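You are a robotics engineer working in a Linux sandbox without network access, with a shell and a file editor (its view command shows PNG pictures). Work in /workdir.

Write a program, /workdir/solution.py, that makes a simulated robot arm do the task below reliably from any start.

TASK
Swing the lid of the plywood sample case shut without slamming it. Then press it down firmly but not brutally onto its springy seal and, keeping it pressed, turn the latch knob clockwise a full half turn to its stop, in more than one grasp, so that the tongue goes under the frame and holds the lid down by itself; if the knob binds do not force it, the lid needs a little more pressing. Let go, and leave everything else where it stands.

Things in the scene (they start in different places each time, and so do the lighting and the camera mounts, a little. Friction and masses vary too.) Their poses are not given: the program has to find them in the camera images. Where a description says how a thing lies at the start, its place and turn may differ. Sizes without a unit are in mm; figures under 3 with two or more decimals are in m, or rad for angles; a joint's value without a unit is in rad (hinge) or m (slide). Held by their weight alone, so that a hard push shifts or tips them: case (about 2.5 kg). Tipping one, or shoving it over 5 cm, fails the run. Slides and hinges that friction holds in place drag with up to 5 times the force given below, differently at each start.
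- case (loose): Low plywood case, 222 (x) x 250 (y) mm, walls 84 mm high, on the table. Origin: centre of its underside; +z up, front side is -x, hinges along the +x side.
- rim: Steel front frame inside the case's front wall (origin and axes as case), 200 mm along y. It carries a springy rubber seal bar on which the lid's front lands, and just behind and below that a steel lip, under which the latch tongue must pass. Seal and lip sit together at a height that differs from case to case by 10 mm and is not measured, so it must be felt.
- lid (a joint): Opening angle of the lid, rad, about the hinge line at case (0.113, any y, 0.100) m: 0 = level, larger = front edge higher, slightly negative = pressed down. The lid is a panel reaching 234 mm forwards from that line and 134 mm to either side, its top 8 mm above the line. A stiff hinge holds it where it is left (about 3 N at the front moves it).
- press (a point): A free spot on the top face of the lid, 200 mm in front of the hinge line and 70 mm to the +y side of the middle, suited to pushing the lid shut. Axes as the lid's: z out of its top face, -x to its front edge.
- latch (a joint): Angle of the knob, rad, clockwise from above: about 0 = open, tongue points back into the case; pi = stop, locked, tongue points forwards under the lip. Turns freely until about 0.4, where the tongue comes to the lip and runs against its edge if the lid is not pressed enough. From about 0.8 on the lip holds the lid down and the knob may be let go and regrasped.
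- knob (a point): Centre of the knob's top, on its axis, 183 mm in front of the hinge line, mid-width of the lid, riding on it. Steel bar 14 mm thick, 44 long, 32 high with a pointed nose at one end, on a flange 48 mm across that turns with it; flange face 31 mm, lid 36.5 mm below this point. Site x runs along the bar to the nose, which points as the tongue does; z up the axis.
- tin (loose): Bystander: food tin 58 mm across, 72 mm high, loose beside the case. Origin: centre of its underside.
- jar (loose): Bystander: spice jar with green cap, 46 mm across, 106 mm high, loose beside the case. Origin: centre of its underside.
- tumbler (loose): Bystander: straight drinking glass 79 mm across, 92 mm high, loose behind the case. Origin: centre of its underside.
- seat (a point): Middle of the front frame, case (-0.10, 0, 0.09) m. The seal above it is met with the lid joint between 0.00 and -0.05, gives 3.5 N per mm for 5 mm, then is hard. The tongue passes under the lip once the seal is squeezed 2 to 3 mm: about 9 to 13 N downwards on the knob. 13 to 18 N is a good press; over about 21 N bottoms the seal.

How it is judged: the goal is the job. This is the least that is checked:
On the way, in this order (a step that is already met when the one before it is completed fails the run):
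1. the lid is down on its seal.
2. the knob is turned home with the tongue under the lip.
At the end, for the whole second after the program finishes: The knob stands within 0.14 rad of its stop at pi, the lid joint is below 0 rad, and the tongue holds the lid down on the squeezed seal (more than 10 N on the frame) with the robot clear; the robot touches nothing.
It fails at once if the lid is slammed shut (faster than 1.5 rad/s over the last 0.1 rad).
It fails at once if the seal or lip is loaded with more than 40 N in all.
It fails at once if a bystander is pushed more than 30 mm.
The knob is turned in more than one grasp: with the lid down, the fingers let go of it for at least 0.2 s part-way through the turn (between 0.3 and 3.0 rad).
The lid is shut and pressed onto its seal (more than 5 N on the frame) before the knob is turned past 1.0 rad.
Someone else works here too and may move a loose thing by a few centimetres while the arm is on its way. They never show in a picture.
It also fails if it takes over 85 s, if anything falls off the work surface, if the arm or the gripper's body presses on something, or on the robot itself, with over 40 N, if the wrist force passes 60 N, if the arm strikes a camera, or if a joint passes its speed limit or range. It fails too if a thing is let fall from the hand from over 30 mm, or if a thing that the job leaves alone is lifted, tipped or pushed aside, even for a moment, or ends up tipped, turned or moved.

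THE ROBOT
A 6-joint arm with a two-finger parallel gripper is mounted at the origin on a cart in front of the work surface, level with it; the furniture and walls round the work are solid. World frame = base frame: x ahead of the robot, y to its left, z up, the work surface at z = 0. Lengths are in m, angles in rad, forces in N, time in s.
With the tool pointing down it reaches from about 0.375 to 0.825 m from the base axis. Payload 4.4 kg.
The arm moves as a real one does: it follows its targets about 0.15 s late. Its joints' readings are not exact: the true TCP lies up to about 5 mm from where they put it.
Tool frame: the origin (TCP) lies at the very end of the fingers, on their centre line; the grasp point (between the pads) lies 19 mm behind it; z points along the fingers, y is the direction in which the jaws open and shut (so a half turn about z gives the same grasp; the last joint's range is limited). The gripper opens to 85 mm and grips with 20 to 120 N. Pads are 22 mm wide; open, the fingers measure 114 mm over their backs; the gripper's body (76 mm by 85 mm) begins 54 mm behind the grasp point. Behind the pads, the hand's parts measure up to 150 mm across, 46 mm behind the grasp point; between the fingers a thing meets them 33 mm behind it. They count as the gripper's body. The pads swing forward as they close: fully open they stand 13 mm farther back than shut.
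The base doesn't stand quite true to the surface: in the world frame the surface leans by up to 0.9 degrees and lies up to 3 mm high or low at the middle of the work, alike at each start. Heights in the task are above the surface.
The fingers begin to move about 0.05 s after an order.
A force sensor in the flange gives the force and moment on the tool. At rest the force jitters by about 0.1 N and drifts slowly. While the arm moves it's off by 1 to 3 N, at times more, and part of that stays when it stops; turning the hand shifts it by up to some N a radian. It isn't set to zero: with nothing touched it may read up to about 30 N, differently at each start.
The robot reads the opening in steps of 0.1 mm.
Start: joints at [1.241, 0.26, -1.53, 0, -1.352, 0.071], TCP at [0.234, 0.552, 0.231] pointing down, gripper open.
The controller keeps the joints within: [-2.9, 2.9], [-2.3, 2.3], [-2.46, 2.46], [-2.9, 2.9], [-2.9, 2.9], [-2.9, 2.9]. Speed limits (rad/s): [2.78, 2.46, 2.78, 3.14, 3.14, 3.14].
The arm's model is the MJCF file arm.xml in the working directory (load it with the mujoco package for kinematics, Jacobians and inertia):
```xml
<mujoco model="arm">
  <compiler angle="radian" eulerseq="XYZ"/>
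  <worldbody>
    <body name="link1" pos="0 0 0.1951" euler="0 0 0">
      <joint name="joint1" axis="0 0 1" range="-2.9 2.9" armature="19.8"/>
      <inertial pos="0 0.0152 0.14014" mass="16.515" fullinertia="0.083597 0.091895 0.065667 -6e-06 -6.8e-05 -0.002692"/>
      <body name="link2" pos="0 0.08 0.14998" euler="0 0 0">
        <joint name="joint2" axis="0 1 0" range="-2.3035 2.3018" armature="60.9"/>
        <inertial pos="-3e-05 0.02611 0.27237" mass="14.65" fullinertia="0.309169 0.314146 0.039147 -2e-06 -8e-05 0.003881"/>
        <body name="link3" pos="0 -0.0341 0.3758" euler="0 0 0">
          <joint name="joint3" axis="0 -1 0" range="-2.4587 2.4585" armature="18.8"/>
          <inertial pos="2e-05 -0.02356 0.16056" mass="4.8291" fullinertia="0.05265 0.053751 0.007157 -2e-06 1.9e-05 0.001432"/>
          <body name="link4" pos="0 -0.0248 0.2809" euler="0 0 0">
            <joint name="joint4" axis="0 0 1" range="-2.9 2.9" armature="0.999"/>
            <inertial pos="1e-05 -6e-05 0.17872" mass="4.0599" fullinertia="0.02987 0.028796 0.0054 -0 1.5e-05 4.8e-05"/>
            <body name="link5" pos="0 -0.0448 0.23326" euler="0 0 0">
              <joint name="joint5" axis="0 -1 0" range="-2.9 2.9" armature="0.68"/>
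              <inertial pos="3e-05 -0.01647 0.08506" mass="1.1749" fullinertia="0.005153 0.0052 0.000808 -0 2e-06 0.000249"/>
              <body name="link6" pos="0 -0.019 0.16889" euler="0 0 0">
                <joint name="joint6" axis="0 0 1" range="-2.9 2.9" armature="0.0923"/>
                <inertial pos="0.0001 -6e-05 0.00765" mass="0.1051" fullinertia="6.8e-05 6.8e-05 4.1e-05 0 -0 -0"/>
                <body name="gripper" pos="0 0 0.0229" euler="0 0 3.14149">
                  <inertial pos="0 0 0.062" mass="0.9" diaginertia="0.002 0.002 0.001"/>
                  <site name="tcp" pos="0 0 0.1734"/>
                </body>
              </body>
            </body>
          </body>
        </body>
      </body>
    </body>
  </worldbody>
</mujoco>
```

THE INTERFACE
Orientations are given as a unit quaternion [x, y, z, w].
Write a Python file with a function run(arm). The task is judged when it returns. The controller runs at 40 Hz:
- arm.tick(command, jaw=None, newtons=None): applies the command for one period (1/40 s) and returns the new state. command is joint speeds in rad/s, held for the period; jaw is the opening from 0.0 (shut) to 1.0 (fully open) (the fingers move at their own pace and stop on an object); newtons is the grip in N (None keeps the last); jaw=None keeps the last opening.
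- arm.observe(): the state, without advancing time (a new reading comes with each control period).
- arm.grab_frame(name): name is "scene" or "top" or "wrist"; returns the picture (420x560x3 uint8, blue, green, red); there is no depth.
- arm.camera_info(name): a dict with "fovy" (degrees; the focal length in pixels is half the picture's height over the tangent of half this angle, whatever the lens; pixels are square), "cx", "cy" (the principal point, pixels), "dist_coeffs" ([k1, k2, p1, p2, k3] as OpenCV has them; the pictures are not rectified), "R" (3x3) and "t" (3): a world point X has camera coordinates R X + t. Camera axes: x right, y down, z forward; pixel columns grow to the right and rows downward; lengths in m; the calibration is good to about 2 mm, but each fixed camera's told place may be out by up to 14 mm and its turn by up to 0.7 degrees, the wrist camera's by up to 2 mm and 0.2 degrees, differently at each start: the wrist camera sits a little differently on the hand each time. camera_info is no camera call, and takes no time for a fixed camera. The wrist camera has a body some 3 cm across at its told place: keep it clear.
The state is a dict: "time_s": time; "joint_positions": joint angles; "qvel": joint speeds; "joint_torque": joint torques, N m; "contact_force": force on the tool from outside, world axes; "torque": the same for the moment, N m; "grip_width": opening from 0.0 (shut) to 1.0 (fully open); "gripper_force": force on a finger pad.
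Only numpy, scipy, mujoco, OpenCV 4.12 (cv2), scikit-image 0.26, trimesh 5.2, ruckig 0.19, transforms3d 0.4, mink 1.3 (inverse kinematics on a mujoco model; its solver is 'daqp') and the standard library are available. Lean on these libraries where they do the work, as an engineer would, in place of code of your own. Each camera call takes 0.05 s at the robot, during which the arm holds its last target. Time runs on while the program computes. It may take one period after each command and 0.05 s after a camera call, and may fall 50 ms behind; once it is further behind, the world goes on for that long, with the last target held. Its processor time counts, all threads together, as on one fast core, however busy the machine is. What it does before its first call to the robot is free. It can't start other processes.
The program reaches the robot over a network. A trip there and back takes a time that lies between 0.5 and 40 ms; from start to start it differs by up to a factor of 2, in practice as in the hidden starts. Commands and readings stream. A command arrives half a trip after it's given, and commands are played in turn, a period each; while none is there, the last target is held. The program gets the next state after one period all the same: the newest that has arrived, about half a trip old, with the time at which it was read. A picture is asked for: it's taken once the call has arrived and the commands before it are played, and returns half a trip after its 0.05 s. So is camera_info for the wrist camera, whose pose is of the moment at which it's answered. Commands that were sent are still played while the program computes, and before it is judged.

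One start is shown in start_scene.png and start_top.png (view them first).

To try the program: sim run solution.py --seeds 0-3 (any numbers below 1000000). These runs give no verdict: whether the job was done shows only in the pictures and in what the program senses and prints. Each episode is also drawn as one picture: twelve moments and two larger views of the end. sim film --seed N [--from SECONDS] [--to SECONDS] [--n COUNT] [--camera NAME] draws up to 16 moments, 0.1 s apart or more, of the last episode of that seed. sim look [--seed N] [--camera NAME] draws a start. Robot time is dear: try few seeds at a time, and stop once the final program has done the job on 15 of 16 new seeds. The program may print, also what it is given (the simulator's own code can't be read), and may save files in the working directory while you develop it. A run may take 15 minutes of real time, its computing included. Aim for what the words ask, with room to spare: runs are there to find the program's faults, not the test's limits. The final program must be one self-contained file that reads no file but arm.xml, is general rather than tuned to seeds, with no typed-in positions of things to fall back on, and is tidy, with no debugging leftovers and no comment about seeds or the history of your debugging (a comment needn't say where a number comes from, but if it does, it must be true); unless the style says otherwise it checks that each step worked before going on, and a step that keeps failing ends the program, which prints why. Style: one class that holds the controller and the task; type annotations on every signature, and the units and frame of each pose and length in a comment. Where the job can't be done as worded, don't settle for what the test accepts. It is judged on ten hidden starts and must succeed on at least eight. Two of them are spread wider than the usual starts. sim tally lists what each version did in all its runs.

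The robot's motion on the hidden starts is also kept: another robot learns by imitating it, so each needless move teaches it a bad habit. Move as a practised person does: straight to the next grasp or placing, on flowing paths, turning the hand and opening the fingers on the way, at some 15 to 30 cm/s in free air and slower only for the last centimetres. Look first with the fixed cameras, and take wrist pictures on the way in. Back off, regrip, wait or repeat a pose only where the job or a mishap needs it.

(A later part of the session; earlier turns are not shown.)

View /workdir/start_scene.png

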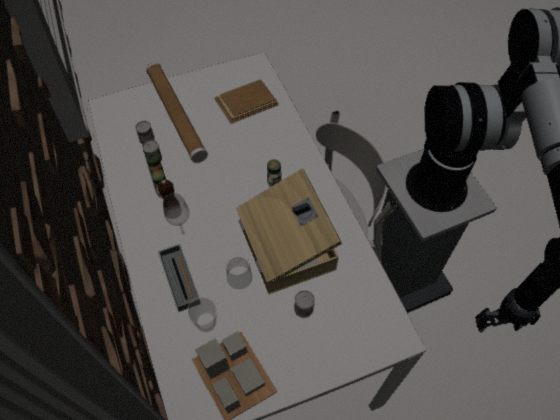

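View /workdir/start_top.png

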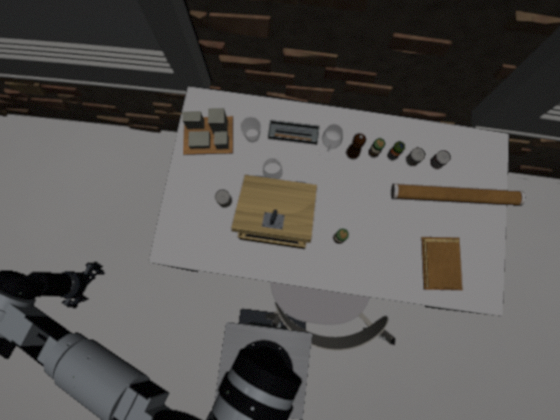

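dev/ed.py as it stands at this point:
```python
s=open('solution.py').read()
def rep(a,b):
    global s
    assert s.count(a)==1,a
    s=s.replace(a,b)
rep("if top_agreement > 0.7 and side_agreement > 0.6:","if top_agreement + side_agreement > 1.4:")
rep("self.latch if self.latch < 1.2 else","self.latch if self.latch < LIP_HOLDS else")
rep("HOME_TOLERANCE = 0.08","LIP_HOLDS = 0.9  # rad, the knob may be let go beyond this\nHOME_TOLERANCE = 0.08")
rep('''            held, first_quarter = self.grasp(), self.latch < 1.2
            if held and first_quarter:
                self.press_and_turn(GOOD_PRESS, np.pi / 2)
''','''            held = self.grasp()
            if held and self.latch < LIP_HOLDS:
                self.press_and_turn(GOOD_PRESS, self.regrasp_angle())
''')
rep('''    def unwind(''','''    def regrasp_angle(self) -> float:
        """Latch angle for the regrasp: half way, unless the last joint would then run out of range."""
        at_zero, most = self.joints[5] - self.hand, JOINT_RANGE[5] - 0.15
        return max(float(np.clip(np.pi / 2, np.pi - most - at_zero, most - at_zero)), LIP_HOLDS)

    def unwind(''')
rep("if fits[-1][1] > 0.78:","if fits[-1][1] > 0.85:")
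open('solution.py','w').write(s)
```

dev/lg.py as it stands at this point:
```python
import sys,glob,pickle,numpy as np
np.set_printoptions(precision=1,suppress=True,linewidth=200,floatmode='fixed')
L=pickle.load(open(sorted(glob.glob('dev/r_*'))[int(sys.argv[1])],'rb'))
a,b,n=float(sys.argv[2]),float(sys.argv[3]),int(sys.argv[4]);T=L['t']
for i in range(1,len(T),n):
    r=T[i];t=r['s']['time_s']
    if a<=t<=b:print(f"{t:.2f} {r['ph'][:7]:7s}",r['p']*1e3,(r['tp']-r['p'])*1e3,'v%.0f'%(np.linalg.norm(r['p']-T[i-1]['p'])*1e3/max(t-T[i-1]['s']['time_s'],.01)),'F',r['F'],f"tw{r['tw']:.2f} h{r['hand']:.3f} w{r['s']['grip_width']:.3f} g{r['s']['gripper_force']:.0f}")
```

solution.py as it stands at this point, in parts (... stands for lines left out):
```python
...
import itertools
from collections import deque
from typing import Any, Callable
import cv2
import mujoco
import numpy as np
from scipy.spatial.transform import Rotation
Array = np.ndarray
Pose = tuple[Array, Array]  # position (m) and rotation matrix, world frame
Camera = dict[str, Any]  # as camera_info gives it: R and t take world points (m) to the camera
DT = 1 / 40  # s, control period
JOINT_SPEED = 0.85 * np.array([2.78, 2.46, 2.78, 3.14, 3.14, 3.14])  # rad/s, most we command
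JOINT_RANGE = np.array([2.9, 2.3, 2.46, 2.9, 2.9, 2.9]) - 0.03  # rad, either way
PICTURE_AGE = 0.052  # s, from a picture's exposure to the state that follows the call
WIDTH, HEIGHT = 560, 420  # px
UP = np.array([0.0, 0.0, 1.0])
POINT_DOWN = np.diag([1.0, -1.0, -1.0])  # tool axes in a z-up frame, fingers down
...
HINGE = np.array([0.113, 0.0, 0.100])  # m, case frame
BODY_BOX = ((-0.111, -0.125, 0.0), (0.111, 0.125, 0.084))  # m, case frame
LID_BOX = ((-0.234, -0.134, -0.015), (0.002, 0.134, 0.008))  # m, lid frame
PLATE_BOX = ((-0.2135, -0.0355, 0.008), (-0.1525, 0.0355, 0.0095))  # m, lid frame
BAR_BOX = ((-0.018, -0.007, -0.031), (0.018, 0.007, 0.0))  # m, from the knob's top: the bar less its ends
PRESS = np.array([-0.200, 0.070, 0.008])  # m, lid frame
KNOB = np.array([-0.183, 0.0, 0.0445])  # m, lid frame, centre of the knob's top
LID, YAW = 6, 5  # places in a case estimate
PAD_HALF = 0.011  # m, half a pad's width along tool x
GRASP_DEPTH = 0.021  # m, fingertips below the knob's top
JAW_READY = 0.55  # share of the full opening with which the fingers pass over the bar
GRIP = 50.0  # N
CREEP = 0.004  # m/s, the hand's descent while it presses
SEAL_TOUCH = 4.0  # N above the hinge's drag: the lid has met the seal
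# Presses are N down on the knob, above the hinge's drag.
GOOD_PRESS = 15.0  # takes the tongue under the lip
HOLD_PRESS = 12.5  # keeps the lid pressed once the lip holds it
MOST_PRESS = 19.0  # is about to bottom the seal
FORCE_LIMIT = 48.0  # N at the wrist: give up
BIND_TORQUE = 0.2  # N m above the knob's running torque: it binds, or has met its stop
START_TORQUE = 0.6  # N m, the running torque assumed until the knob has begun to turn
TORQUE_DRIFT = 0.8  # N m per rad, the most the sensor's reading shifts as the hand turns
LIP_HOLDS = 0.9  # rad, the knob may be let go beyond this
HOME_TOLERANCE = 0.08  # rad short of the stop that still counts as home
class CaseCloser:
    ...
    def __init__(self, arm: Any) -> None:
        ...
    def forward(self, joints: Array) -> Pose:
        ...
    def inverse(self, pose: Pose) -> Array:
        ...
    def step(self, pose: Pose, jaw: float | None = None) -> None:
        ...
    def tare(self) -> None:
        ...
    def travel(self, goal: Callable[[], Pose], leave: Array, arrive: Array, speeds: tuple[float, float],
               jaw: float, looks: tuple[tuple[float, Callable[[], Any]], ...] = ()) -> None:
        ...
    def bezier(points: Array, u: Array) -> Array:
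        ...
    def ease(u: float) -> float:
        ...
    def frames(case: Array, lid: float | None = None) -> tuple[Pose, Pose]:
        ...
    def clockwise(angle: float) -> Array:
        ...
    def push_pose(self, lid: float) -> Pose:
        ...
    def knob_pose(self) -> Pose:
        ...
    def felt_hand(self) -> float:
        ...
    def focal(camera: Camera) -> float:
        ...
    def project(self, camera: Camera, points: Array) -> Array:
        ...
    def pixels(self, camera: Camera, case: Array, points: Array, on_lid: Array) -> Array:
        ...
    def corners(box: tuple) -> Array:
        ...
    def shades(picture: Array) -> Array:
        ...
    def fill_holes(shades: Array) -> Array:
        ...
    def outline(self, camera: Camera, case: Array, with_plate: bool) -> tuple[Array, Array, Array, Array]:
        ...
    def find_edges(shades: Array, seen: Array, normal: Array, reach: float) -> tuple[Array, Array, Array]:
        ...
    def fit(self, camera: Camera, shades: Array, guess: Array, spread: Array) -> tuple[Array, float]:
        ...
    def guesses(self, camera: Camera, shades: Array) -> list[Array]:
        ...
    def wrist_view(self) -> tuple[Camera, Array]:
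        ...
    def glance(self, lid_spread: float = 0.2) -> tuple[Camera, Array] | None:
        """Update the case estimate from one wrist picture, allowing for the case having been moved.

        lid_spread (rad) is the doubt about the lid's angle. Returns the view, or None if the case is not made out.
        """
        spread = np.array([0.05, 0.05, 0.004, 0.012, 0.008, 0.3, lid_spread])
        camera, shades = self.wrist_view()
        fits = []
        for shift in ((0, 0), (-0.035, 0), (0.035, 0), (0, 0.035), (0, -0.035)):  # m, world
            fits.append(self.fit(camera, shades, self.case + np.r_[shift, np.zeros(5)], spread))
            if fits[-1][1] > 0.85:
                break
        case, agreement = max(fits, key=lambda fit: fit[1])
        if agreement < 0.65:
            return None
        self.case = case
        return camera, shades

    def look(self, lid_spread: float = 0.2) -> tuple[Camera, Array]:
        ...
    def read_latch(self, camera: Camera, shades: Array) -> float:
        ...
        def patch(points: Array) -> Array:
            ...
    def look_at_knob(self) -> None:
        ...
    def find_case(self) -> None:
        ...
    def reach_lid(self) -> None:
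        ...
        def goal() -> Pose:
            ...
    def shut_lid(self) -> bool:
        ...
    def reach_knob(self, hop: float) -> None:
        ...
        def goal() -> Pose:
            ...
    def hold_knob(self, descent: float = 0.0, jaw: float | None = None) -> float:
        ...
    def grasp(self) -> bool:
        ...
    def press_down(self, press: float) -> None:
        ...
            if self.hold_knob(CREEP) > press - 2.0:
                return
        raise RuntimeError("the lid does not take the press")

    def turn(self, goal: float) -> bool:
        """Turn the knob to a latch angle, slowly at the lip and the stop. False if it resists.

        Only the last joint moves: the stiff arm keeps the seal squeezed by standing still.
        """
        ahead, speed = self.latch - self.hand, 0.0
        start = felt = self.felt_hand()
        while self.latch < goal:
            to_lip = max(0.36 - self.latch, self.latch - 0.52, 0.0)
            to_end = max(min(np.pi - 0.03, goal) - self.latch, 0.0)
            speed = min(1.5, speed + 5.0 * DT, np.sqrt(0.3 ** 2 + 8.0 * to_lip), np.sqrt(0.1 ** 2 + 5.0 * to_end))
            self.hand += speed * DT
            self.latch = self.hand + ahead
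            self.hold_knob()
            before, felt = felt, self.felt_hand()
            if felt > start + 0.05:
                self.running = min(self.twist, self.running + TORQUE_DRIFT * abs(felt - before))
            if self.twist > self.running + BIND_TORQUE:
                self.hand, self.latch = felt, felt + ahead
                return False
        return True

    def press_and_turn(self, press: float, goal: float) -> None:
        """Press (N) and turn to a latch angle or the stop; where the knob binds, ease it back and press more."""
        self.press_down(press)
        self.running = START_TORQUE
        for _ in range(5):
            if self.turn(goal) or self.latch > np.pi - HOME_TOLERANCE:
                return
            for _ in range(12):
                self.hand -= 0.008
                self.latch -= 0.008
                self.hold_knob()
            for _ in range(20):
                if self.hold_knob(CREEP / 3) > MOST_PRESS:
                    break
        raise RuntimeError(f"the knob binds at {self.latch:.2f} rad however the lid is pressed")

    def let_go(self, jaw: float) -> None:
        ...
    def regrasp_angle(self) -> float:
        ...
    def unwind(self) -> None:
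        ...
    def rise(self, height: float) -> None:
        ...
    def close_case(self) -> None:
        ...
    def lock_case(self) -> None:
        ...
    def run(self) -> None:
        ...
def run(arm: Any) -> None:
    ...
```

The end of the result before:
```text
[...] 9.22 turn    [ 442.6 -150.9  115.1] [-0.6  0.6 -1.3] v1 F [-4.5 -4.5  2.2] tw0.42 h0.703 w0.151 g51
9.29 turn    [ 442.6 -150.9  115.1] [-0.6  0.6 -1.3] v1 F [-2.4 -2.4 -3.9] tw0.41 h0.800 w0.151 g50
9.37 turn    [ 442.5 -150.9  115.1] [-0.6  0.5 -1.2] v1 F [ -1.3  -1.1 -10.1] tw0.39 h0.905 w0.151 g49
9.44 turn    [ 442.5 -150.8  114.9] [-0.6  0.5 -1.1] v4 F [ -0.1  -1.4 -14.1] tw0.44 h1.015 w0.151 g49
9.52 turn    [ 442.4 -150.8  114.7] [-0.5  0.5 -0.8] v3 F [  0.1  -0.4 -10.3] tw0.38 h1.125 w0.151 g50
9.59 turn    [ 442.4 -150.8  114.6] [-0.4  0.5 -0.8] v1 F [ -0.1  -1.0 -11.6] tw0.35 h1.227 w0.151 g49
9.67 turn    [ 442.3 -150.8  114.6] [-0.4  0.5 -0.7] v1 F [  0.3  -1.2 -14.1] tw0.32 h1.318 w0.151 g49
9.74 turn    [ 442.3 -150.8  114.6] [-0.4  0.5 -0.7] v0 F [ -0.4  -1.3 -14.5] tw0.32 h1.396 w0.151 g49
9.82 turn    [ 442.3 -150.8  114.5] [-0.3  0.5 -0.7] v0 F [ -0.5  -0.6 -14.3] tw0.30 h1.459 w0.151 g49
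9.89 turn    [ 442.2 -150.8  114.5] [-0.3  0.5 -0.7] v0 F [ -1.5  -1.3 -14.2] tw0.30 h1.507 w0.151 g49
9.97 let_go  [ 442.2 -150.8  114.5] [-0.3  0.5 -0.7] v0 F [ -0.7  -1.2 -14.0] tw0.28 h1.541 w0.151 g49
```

```bash
cd /workdir; cat > dev/ed.py <<'E'
s=open('solution.py').read()
def rep(a,b):
    global s
    assert s.count(a)==1,a
    s=s.replace(a,b)
rep("if fits[-1][1] > 0.85:","if fits[-1][1] > 0.76:")
rep("MOST_PRESS = 19.0","LEAST_PRESS = 8.0  # below this the hand sinks on while it turns\nMOST_PRESS = 19.0")
rep('''        Only the last joint moves: the stiff arm keeps the seal squeezed by standing still.
''','''        The stiff arm keeps the seal squeezed by standing still; it only follows if the tongue draws the lid down.
''')
rep("        ahead, speed = self.latch - self.hand, 0.0\n","        ahead, speed, press = self.latch - self.hand, 0.0, GOOD_PRESS\n")
rep('''            self.hold_knob()
            before, felt''','''            press = self.hold_knob(CREEP if press < LEAST_PRESS else 0.0)
            before, felt''')
open('solution.py','w').write(s)
E
python dev/ed.py; python dev/mk.py "        self.press_down(press)
=>        [self.hold_knob(v) for v in [-.012]*32+[.008]*20+[0]*8] if self.latch<1 else self.press_down(press)
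" "CREEP if press < LEAST_PRESS else=>CREEP if press < LEAST_PRESS and self.latch>.75 else"; sim run dev/dbg.py --seeds 111 | grep -v -e drawn -e printed;python dev/lg.py -1 7 16 4
```

```text
seed 111: ran (27.32 s, 0.05 s of it while the program computed)
  peaks (forces smoothed over 0.04 s; joint_speed as a share of its limit): {'wrist_N': 25.34, 'joint_speed': 0.78}
       fit 0.0 [ 1.1714 -0.0139 -0.     -0.0001 -0.     -0.0273  0.4   ] 0.12
       fit 0.0 [ 1.1688 -0.0228 -0.     -0.     -0.0003 -0.046   0.0997] 0.22
       fit 0.0 [ 1.1714 -0.0139 -0.     -0.0001 -0.     -0.0273  0.8   ] 0.11
       fit 0.0 [ 1.169  -0.0216 -0.     -0.     -0.0002 -0.0439  0.6569] 0.17
       fit 0.0 [ 1.2817 -0.3957  0.      0.      0.      0.3025  0.4   ] 0.0
       fit 0.0 [ 1.2817 -0.3957  0.      0.      0.      0.3025  0.4   ] 0.0
       fit 0.0 [ 1.2817 -0.3957  0.      0.      0.      0.3025  0.8   ] 0.0
       fit 0.0 [ 1.2817 -0.3957  0.      0.      0.      0.3025  0.8   ] 0.0
       fit 0.0 [ 0.5413 -0.0356 -0.001   0.0006 -0.0003  0.5842  0.648 ] 0.99
       fit 0.0 [ 0.5391 -0.0149 -0.0017  0.0011  0.0003  0.5947  0.6229] 0.99
       fit 2.09 [ 0.5395 -0.0225 -0.0024  0.0065 -0.0012  0.5898  0.6502] 0.91
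       fit 2.52 [ 0.5392 -0.0221 -0.0036  0.006  -0.0006  0.5899  0.649 ] 0.96
    shut_lid    t=5.44 F=[2.8 1.3 7.8] tw=-0.00 latch=0.000 drag=3.2 depth=21.0 net=0..0 maxF=8 maxtw=0.02 w=-0.000 True
       fit 6.27 [ 0.5399 -0.0203 -0.0033  0.004  -0.0052  0.5913 -0.0508] 0.94
    reach_knob  t=6.88 F=[ 0.3 -0.2 -0.1] tw=0.01 latch=0.010 drag=3.2 depth=21.0 net=0..0 maxF=14 maxtw=0.01 w=0.550 
    grasp       t=7.25 F=[-2.6  2.8 10.4] tw=-0.20 latch=0.010 drag=3.2 depth=22.5 net=-3..7 maxF=11 maxtw=0.01 w=0.151 True
    turn        t=10.00 F=[-1.9 -3.1 -1.3] tw=0.51 latch=0.558 drag=3.2 depth=16.9 net=-14..-2 maxF=11 maxtw=0.51 w=0.151 False
    turn        t=11.35 F=[-5.1 -2.2  0.7] tw=0.61 latch=0.621 drag=3.2 depth=17.8 net=-3..-1 maxF=8 maxtw=0.61 w=0.151 False
    turn        t=12.60 F=[-6.3 -2.7  2.2] tw=0.61 latch=0.726 drag=3.2 depth=19.0 net=-2..-0 maxF=8 maxtw=0.61 w=0.151 False
    turn        t=13.82 F=[-5.5  0.3  4.8] tw=0.60 latch=0.817 drag=3.2 depth=20.6 net=1..2 maxF=8 maxtw=0.60 w=0.151 False
    turn        t=15.57 F=[-15.3  -4.7  18.1] tw=0.25 latch=1.573 drag=3.2 depth=23.4 net=4..14 maxF=24 maxtw=0.36 w=0.151 True
    let_go      t=15.80 F=[-4.5 -1.5  1. ] tw=0.01 latch=1.573 drag=3.2 depth=23.4 net=13..13 maxF=24 maxtw=0.25 w=0.249 
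    grasp       t=18.07 F=[-3.7  0.3 16.7] tw=0.16 latch=1.573 drag=3.2 depth=22.5 net=-3..13 maxF=17 maxtw=0.16 w=0.151 True
    press_down  t=18.10 F=[-3.5  0.4 17.4] tw=0.13 latch=1.573 drag=3.2 depth=22.6 net=14..14 maxF=18 maxtw=0.13 w=0.151 
    turn        t=21.30 F=[-9.   2.6 17.1] tw=0.29 latch=3.293 drag=3.2 depth=22.6 net=13..17 maxF=25 maxtw=0.29 w=0.151 True
    let_go      t=21.52 F=[-2.5 -1.   1.2] tw=0.07 latch=3.293 drag=3.2 depth=22.6 net=13..13 maxF=20 maxtw=0.29 w=0.249 
    rise        t=22.40 F=[ 0.7 -3.3 -0.9] tw=0.05 latch=3.293 drag=3.2 depth=22.6 net=0..0 maxF=4 maxtw=0.05 w=0.550 
       fit 22.4 [ 0.5494 -0.0335 -0.0024  0.0051 -0.0085  0.3722 -0.061 ] 0.92
       fit 22.91 [ 0.5495 -0.0336 -0.0018  0.0062 -0.0094  0.3717 -0.0631] 0.93
    reach_knob  t=23.54 F=[ 1.1 -2.9  0.4] tw=0.05 latch=3.035 drag=3.2 depth=21.0 net=0..0 maxF=4 maxtw=0.05 w=0.550 
    grasp       t=23.92 F=[-1.1 -8.  20.4] tw=-0.19 latch=3.035 drag=3.2 depth=22.5 net=-4..17 maxF=22 maxtw=0.04 w=0.152 True
    press_down  t=23.94 F=[-1.1 -6.5 20.6] tw=-0.18 latch=3.035 drag=3.2 depth=22.6 net=17..17 maxF=22 maxtw=-0.18 w=0.152 
    turn        t=24.82 F=[-5.2 -3.5 21.3] tw=0.46 latch=3.151 drag=3.2 depth=22.6 net=18..19 maxF=23 maxtw=0.46 w=0.152 False
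    let_go      t=25.04 F=[ 1.1 -0.3  0.8] tw=0.01 latch=3.151 drag=3.2 depth=22.6 net=18..18 maxF=22 maxtw=0.71 w=0.250 
    rise        t=25.92 F=[-0.5 -0.5 -0.3] tw=0.00 latch=3.151 drag=3.2 depth=22.6 net=0..0 maxF=2 maxtw=0.01 w=0.550 
       fit 25.92 [ 0.5494 -0.0333 -0.002   0.0062 -0.0096  0.3706 -0.0641] 0.93
    Latched: the knob is seen at 3.13 rad, the lid at -0.064 rad.
1 run
7.05 grasp   [482.4 -60.5 113.0] [-1.6 -0.0 -3.2] v6 F [-0.3 -0.1 -0.2] tw-0.00 h0.009 w0.410 g0
7.15 grasp   [482.5 -60.6 112.7] [-1.7  0.0 -3.3] v4 F [-0.1 -0.3 -0.2] tw0.00 h0.009 w0.233 g0
7.25 grasp   [482.3 -60.4 112.4] [-1.5 -0.1 -3.4] v1 F [-2.6  2.8 10.4] tw-0.20 h0.010 w0.151 g53
7.35 grasp   [482.4 -60.4 112.4] [-1.6 -0.2 -2.2] v0 F [-4.6  1.8 11.5] tw-0.19 h0.010 w0.151 g53
7.45 grasp   [482.4 -60.4 112.4] [-1.7 -0.2 -1.0] v0 F [-5.7  1.9 11.5] tw-0.19 h0.010 w0.151 g53
7.55 grasp   [482.4 -60.4 112.4] [-1.7 -0.2  0.2] v0 F [-5.6  1.8 11.5] tw-0.19 h0.010 w0.151 g53
7.65 grasp   [482.4 -60.4 112.4] [-1.8 -0.3  1.4] v0 F [-5.7  2.0 11.6] tw-0.19 h0.010 w0.151 g53
7.75 grasp   [482.4 -60.4 112.4] [-1.8 -0.3  2.6] v0 F [-5.7  1.8 11.5] tw-0.19 h0.010 w0.151 g53
7.85 grasp   [482.3 -60.4 112.4] [-1.8 -0.4  3.8] v5 F [-4.1  1.6  9.0] tw-0.19 h0.010 w0.151 g52
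7.95 grasp   [482.0 -60.3 113.0] [-1.5 -0.5  4.4] v10 F [ 5.5  0.7 -1.7] tw-0.20 h0.010 w0.151 g51
8.05 grasp   [481.1 -60.2 114.0] [-0.6 -0.6  4.6] v12 F [ 5.4 -0.3 -5.8] tw-0.21 h0.010 w0.151 g50
8.15 grasp   [480.2 -60.3 114.9] [ 0.3 -0.5  2.9] v15 F [ 4.7  0.5 -8.7] tw-0.18 h0.010 w0.151 g50
8.25 grasp   [479.3 -60.5 115.6] [ 1.2 -0.3  1.4] v7 F [ 3.6  0.4 -9.0] tw-0.13 h0.011 w0.151 g50
8.35 grasp   [479.2 -60.5 115.7] [ 1.3 -0.2  0.5] v0 F [ 3.7  0.6 -9.4] tw-0.11 h0.011 w0.151 g50
8.45 grasp   [479.2 -60.5 115.7] [ 1.4 -0.2 -0.3] v0 F [ 3.6  0.6 -9.3] tw-0.11 h0.011 w0.151 g50
8.55 grasp   [479.2 -60.5 115.7] [ 1.4 -0.2 -1.1] v0 F [ 3.8  0.6 -9.4] tw-0.11 h0.011 w0.151 g50
8.65 grasp   [479.2 -60.5 115.7] [ 1.4 -0.2 -1.1] v0 F [ 3.6  0.7 -9.5] tw-0.11 h0.011 w0.151 g50
8.75 grasp   [479.6 -60.6 116.1] [ 1.0 -0.1 -1.5] v7 F [-3.2  0.2 -9.2] tw-0.08 h0.011 w0.151 g50
8.85 turn    [480.0 -60.6 116.4] [ 0.6 -0.1 -1.8] v4 F [-4.2 -0.5 -9.8] tw-0.01 h0.010 w0.151 g50
8.95 turn    [480.1 -60.6 116.3] [ 0.5 -0.1 -1.7] v2 F [-6.4 -0.5 -4.0] tw0.15 h0.022 w0.151 g51
9.05 turn    [480.3 -60.6 116.1] [ 0.3 -0.0 -1.5] v2 F [-7.9 -1.5  1.8] tw0.22 h0.073 w0.151 g51
9.15 turn    [480.3 -60.7 116.0] [ 0.3 -0.0 -1.4] v1 F [-7.0 -3.0  1.4] tw0.23 h0.165 w0.151 g51
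9.25 turn    [480.4 -60.7 116.0] [ 0.2 -0.0 -1.5] v0 F [-5.6 -5.2 -0.2] tw0.22 h0.261 w0.151 g51
9.35 turn    [480.4 -60.7 116.1] [ 0.2 -0.0 -1.5] v0 F [-4.1 -6.0 -0.2] tw0.22 h0.329 w0.151 g51
9.45 turn    [480.4 -60.7 116.1] [ 0.2 -0.0 -1.5] v0 F [-3.1 -5.5 -0.5] tw0.23 h0.372 w0.151 g51
9.55 turn    [480.4 -60.7 116.1] [ 0.2  0.0 -1.5] v0 F [-3.4 -6.6 -1.0] tw0.23 h0.406 w0.151 g51
9.65 turn    [480.4 -60.7 116.1] [ 0.2 -0.0 -1.5] v0 F [-3.1 -5.1 -0.8] tw0.22 h0.437 w0.151 g51
9.75 turn    [480.4 -60.7 116.1] [ 0.2 -0.0 -1.5] v0 F [-3.2 -6.1 -1.0] tw0.23 h0.467 w0.151 g51
9.85 turn    [480.4 -60.7 116.1] [ 0.2 -0.0 -1.5] v0 F [-2.6 -5.6 -0.7] tw0.23 h0.497 w0.151 g51
9.95 turn    [480.4 -60.7 116.1] [ 0.2 -0.0 -1.5] v0 F [-1.8 -4.9 -1.3] tw0.36 h0.533 w0.151 g51
10.05 turn    [480.4 -60.6 116.1] [ 0.2 -0.1 -1.5] v1 F [-2.2  0.2 -0.9] tw0.73 h0.592 w0.151 g51
10.15 turn    [480.4 -60.6 116.0] [ 0.2 -0.1 -1.4] v2 F [-3.1  1.2 -1.6] tw0.53 h0.618 w0.151 g50
10.25 turn    [480.4 -60.6 116.1] [ 0.2 -0.1 -1.5] v0 F [-1.1  0.2 -2.4] tw-0.20 h0.554 w0.151 g51
10.35 turn    [480.4 -60.6 116.0] [ 0.2 -0.1 -1.5] v0 F [-1.5  2.0 -2.4] tw-0.20 h0.509 w0.151 g51
10.45 turn    [480.4 -60.6 116.0] [ 0.2 -0.1 -1.7] v0 F [-1.8  3.0 -2.4] tw-0.20 h0.479 w0.151 g51
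10.55 turn    [480.4 -60.6 116.0] [ 0.2 -0.1 -1.8] v1 F [-1.1  3.4 -2.1] tw-0.20 h0.468 w0.151 g51
10.65 turn    [480.5 -60.6 115.6] [ 0.1 -0.0 -1.5] v5 F [-5.5  2.2  1.2] tw-0.20 h0.465 w0.151 g51
10.75 turn    [480.5 -60.6 115.2] [ 0.1 -0.0 -1.2] v4 F [-5.2  1.8  1.8] tw-0.20 h0.464 w0.151 g51
10.85 turn    [480.5 -60.6 115.0] [ 0.1 -0.0 -1.0] v1 F [-5.6  1.6  2.3] tw-0.20 h0.464 w0.151 g51
10.95 turn    [480.5 -60.6 114.9] [ 0.1 -0.0 -1.0] v0 F [-6.2  1.6  2.5] tw-0.20 h0.464 w0.151 g52
11.05 turn    [480.5 -60.7 114.9] [ 0.1 -0.0 -1.0] v0 F [-7.3  0.7  2.2] tw0.20 h0.481 w0.151 g51
11.15 turn    [480.5 -60.7 114.9] [ 0.1 -0.0 -1.0] v0 F [-7.1 -0.2  2.1] tw0.23 h0.509 w0.151 g51
11.25 turn    [480.5 -60.7 114.9] [ 0.1  0.0 -1.0] v0 F [-7.4 -1.5  2.3] tw0.25 h0.551 w0.151 g51
11.35 turn    [480.6 -60.7 114.9] [ 0.1  0.0 -1.2] v1 F [-5.1 -2.2  0.7] tw0.61 h0.621 w0.151 g51
11.45 turn    [481.1 -60.7 114.9] [-0.4  0.0 -1.2] v3 F [-3.8  2.5  0.3] tw1.13 h0.719 w0.151 g52
11.55 turn    [481.3 -60.7 114.9] [-0.7  0.1 -1.2] v2 F [-1.4 -1.0 -4.4] tw-0.14 h0.673 w0.151 g51
11.65 turn    [481.3 -60.7 114.9] [-0.7  0.0 -1.2] v0 F [-2.1  1.8 -3.0] tw-0.20 h0.600 w0.151 g51
11.75 turn    [481.4 -60.7 114.9] [-0.7  0.0 -1.3] v0 F [-1.0  2.4 -4.0] tw-0.20 h0.555 w0.151 g51
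11.85 turn    [481.4 -60.7 114.9] [-0.7  0.1 -1.5] v0 F [-1.2  3.2 -3.5] tw-0.20 h0.535 w0.151 g51
11.95 turn    [481.4 -60.7 114.8] [-0.8  0.1 -1.5] v5 F [-2.4  1.9 -0.9] tw-0.20 h0.529 w0.151 g51
12.05 turn    [481.4 -60.7 114.5] [-0.7  0.1 -1.3] v4 F [-3.7  1.8  2.4] tw-0.19 h0.527 w0.151 g51
12.15 turn    [481.4 -60.7 114.2] [-0.7  0.1 -1.1] v2 F [-6.0  1.6  2.8] tw-0.20 h0.526 w0.151 g52
12.25 turn    [481.5 -60.7 114.0] [-0.8  0.1 -1.0] v4 F [-5.9  1.8  3.3] tw-0.20 h0.526 w0.151 g52
12.35 turn    [481.5 -60.7 114.0] [-0.8  0.1 -1.0] v0 F [-7.0  1.0  3.5] tw0.02 h0.536 w0.151 g51
12.45 turn    [481.5 -60.8 114.0] [-0.8  0.1 -1.0] v0 F [-7.5 -0.3  3.2] tw0.24 h0.584 w0.151 g51
12.55 turn    [481.5 -60.8 114.0] [-0.8  0.2 -1.4] v1 F [-7.0 -3.3  3.1] tw0.32 h0.670 w0.151 g51
12.65 turn    [482.0 -60.8 114.1] [-1.4  0.2 -1.6] v8 F [-5.1  2.6  1.5] tw0.99 h0.790 w0.151 g52
12.75 turn    [482.4 -60.8 113.9] [-1.8  0.2 -1.4] v4 F [ -4.2   1.5 -11.2] tw0.03 h0.859 w0.151 g51
12.85 turn    [482.4 -60.8 113.6] [-1.7  0.2 -1.2] v1 F [ 0.6  1.9 -0.8] tw-0.25 h0.754 w0.151 g53
12.95 turn    [482.4 -60.8 113.6] [-1.7  0.2 -1.2] v1 F [2.3 4.0 4.9] tw-0.20 h0.685 w0.151 g53
13.05 turn    [482.4 -60.8 113.6] [-1.7  0.2 -1.3] v0 F [1.9 5.0 5.1] tw-0.20 h0.648 w0.151 g53
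13.15 turn    [482.5 -60.8 113.6] [-1.8  0.2 -1.5] v4 F [0.4 5.8 4.9] tw-0.20 h0.636 w0.151 g53
13.25 turn    [482.5 -60.8 113.6] [-1.8  0.2 -1.6] v0 F [-2.3  6.0  4.6] tw-0.20 h0.632 w0.151 g53
13.35 turn    [482.5 -60.8 113.6] [-1.8  0.2 -1.7] v0 F [-2.3  6.1  4.8] tw-0.20 h0.631 w0.151 g53
13.45 turn    [482.5 -60.8 113.6] [-1.8  0.2 -1.8] v0 F [-2.4  6.1  4.8] tw-0.19 h0.631 w0.151 g53
13.55 turn    [482.5 -60.8 113.6] [-1.8  0.2 -1.8] v0 F [-2.4  6.2  4.6] tw-0.19 h0.631 w0.151 g53
13.65 turn    [482.5 -60.8 113.6] [-1.8  0.2 -2.0] v0 F [-2.3  5.4  5.5] tw0.24 h0.660 w0.151 g53
13.75 turn    [482.5 -60.8 113.6] [-1.7  0.3 -2.4] v0 F [-3.2  3.4  4.3] tw0.26 h0.734 w0.151 g53
13.85 turn    [482.6 -60.9 113.4] [-1.8  0.3 -2.5] v5 F [-6.0 -0.3  2.3] tw0.52 h0.850 w0.151 g52
13.95 turn    [482.7 -60.9 112.8] [-2.0  0.3 -1.9] v7 F [ -4.6   0.1 -10.3] tw0.21 h0.958 w0.151 g51
14.05 turn    [482.7 -60.8 112.4] [-2.0  0.3 -1.5] v2 F [-3.8  2.8  3.1] tw-0.27 h0.871 w0.151 g54
14.15 turn    [482.8 -60.9 112.4] [-2.0  0.3 -1.5] v1 F [-4.7  5.5  7.7] tw-0.23 h0.790 w0.151 g54
14.25 turn    [482.8 -60.8 112.4] [-2.1  0.3 -1.6] v0 F [-3.9  5.8  9.2] tw-0.21 h0.745 w0.151 g54
14.35 turn    [482.8 -60.8 112.4] [-2.0  0.3 -1.8] v0 F [-3.6  6.3 10.0] tw-0.20 h0.728 w0.151 g54
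14.45 turn    [482.8 -60.8 112.4] [-2.0  0.3 -1.9] v0 F [-3.9  7.0 10.3] tw-0.20 h0.723 w0.151 g54
14.55 turn    [482.8 -60.8 112.4] [-2.0  0.3 -2.0] v0 F [-3.7  6.9 10.0] tw-0.20 h0.722 w0.151 g54
14.65 turn    [482.8 -60.8 112.4] [-2.0  0.3 -2.1] v0 F [-3.8  7.0 10.1] tw-0.19 h0.722 w0.151 g54
14.75 turn    [483.0 -60.9 112.4] [-2.2  0.3 -2.3] v3 F [-6.2  6.0 10.3] tw-0.18 h0.722 w0.151 g54
14.85 turn    [483.0 -60.9 112.4] [-2.2  0.4 -2.7] v0 F [-6.8  4.1 10.6] tw0.16 h0.740 w0.151 g54
14.95 turn    [483.0 -60.9 112.3] [-2.1  0.4 -3.1] v0 F [-6.8  1.7  8.9] tw0.28 h0.801 w0.151 g54
15.05 turn    [483.0 -60.9 112.1] [-2.2  0.4 -3.3] v4 F [-10.3  -1.0   8.2] tw0.35 h0.909 w0.151 g54
15.15 turn    [483.2 -61.0 111.6] [-2.3  0.5 -3.2] v5 F [-11.5  -3.0  10.7] tw0.31 h1.046 w0.151 g54
15.25 turn    [483.2 -61.0 111.2] [-2.4  0.5 -3.1] v4 F [-12.4  -4.8  13.7] tw0.31 h1.186 w0.151 g54
15.35 turn    [483.3 -61.0 111.0] [-2.4  0.5 -2.9] v2 F [-14.7  -4.3  17.1] tw0.27 h1.310 w0.151 g55
15.45 turn    [483.4 -61.0 111.0] [-2.5  0.5 -2.8] v1 F [-14.6  -4.5  18.5] tw0.25 h1.411 w0.151 g55
15.55 turn    [483.4 -61.0 111.0] [-2.6  0.5 -2.8] v0 F [-15.3  -4.7  18.2] tw0.25 h1.487 w0.151 g55
15.65 let_go  [483.4 -61.0 111.0] [-2.6  0.5 -2.8] v0 F [-15.1  -5.6  18.2] tw0.25 h1.537 w0.151 g55
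15.75 let_go  [483.5 -61.0 110.9] [-2.6  0.5 -2.8] v3 F [-12.6  -3.8  12.8] tw0.16 h1.560 w0.167 g2
15.85 unwind  [484.5 -61.1 110.8] [-3.7  0.5 -0.5] v3 F [-2.9 -1.0  0.4] tw0.02 h1.568 w0.336 g0
15.95 unwind  [484.5 -61.1 110.8] [-3.9  0.4  3.6] v0 F [-3.8 -0.8  0.5] tw0.02 h1.569 w0.510 g0
```

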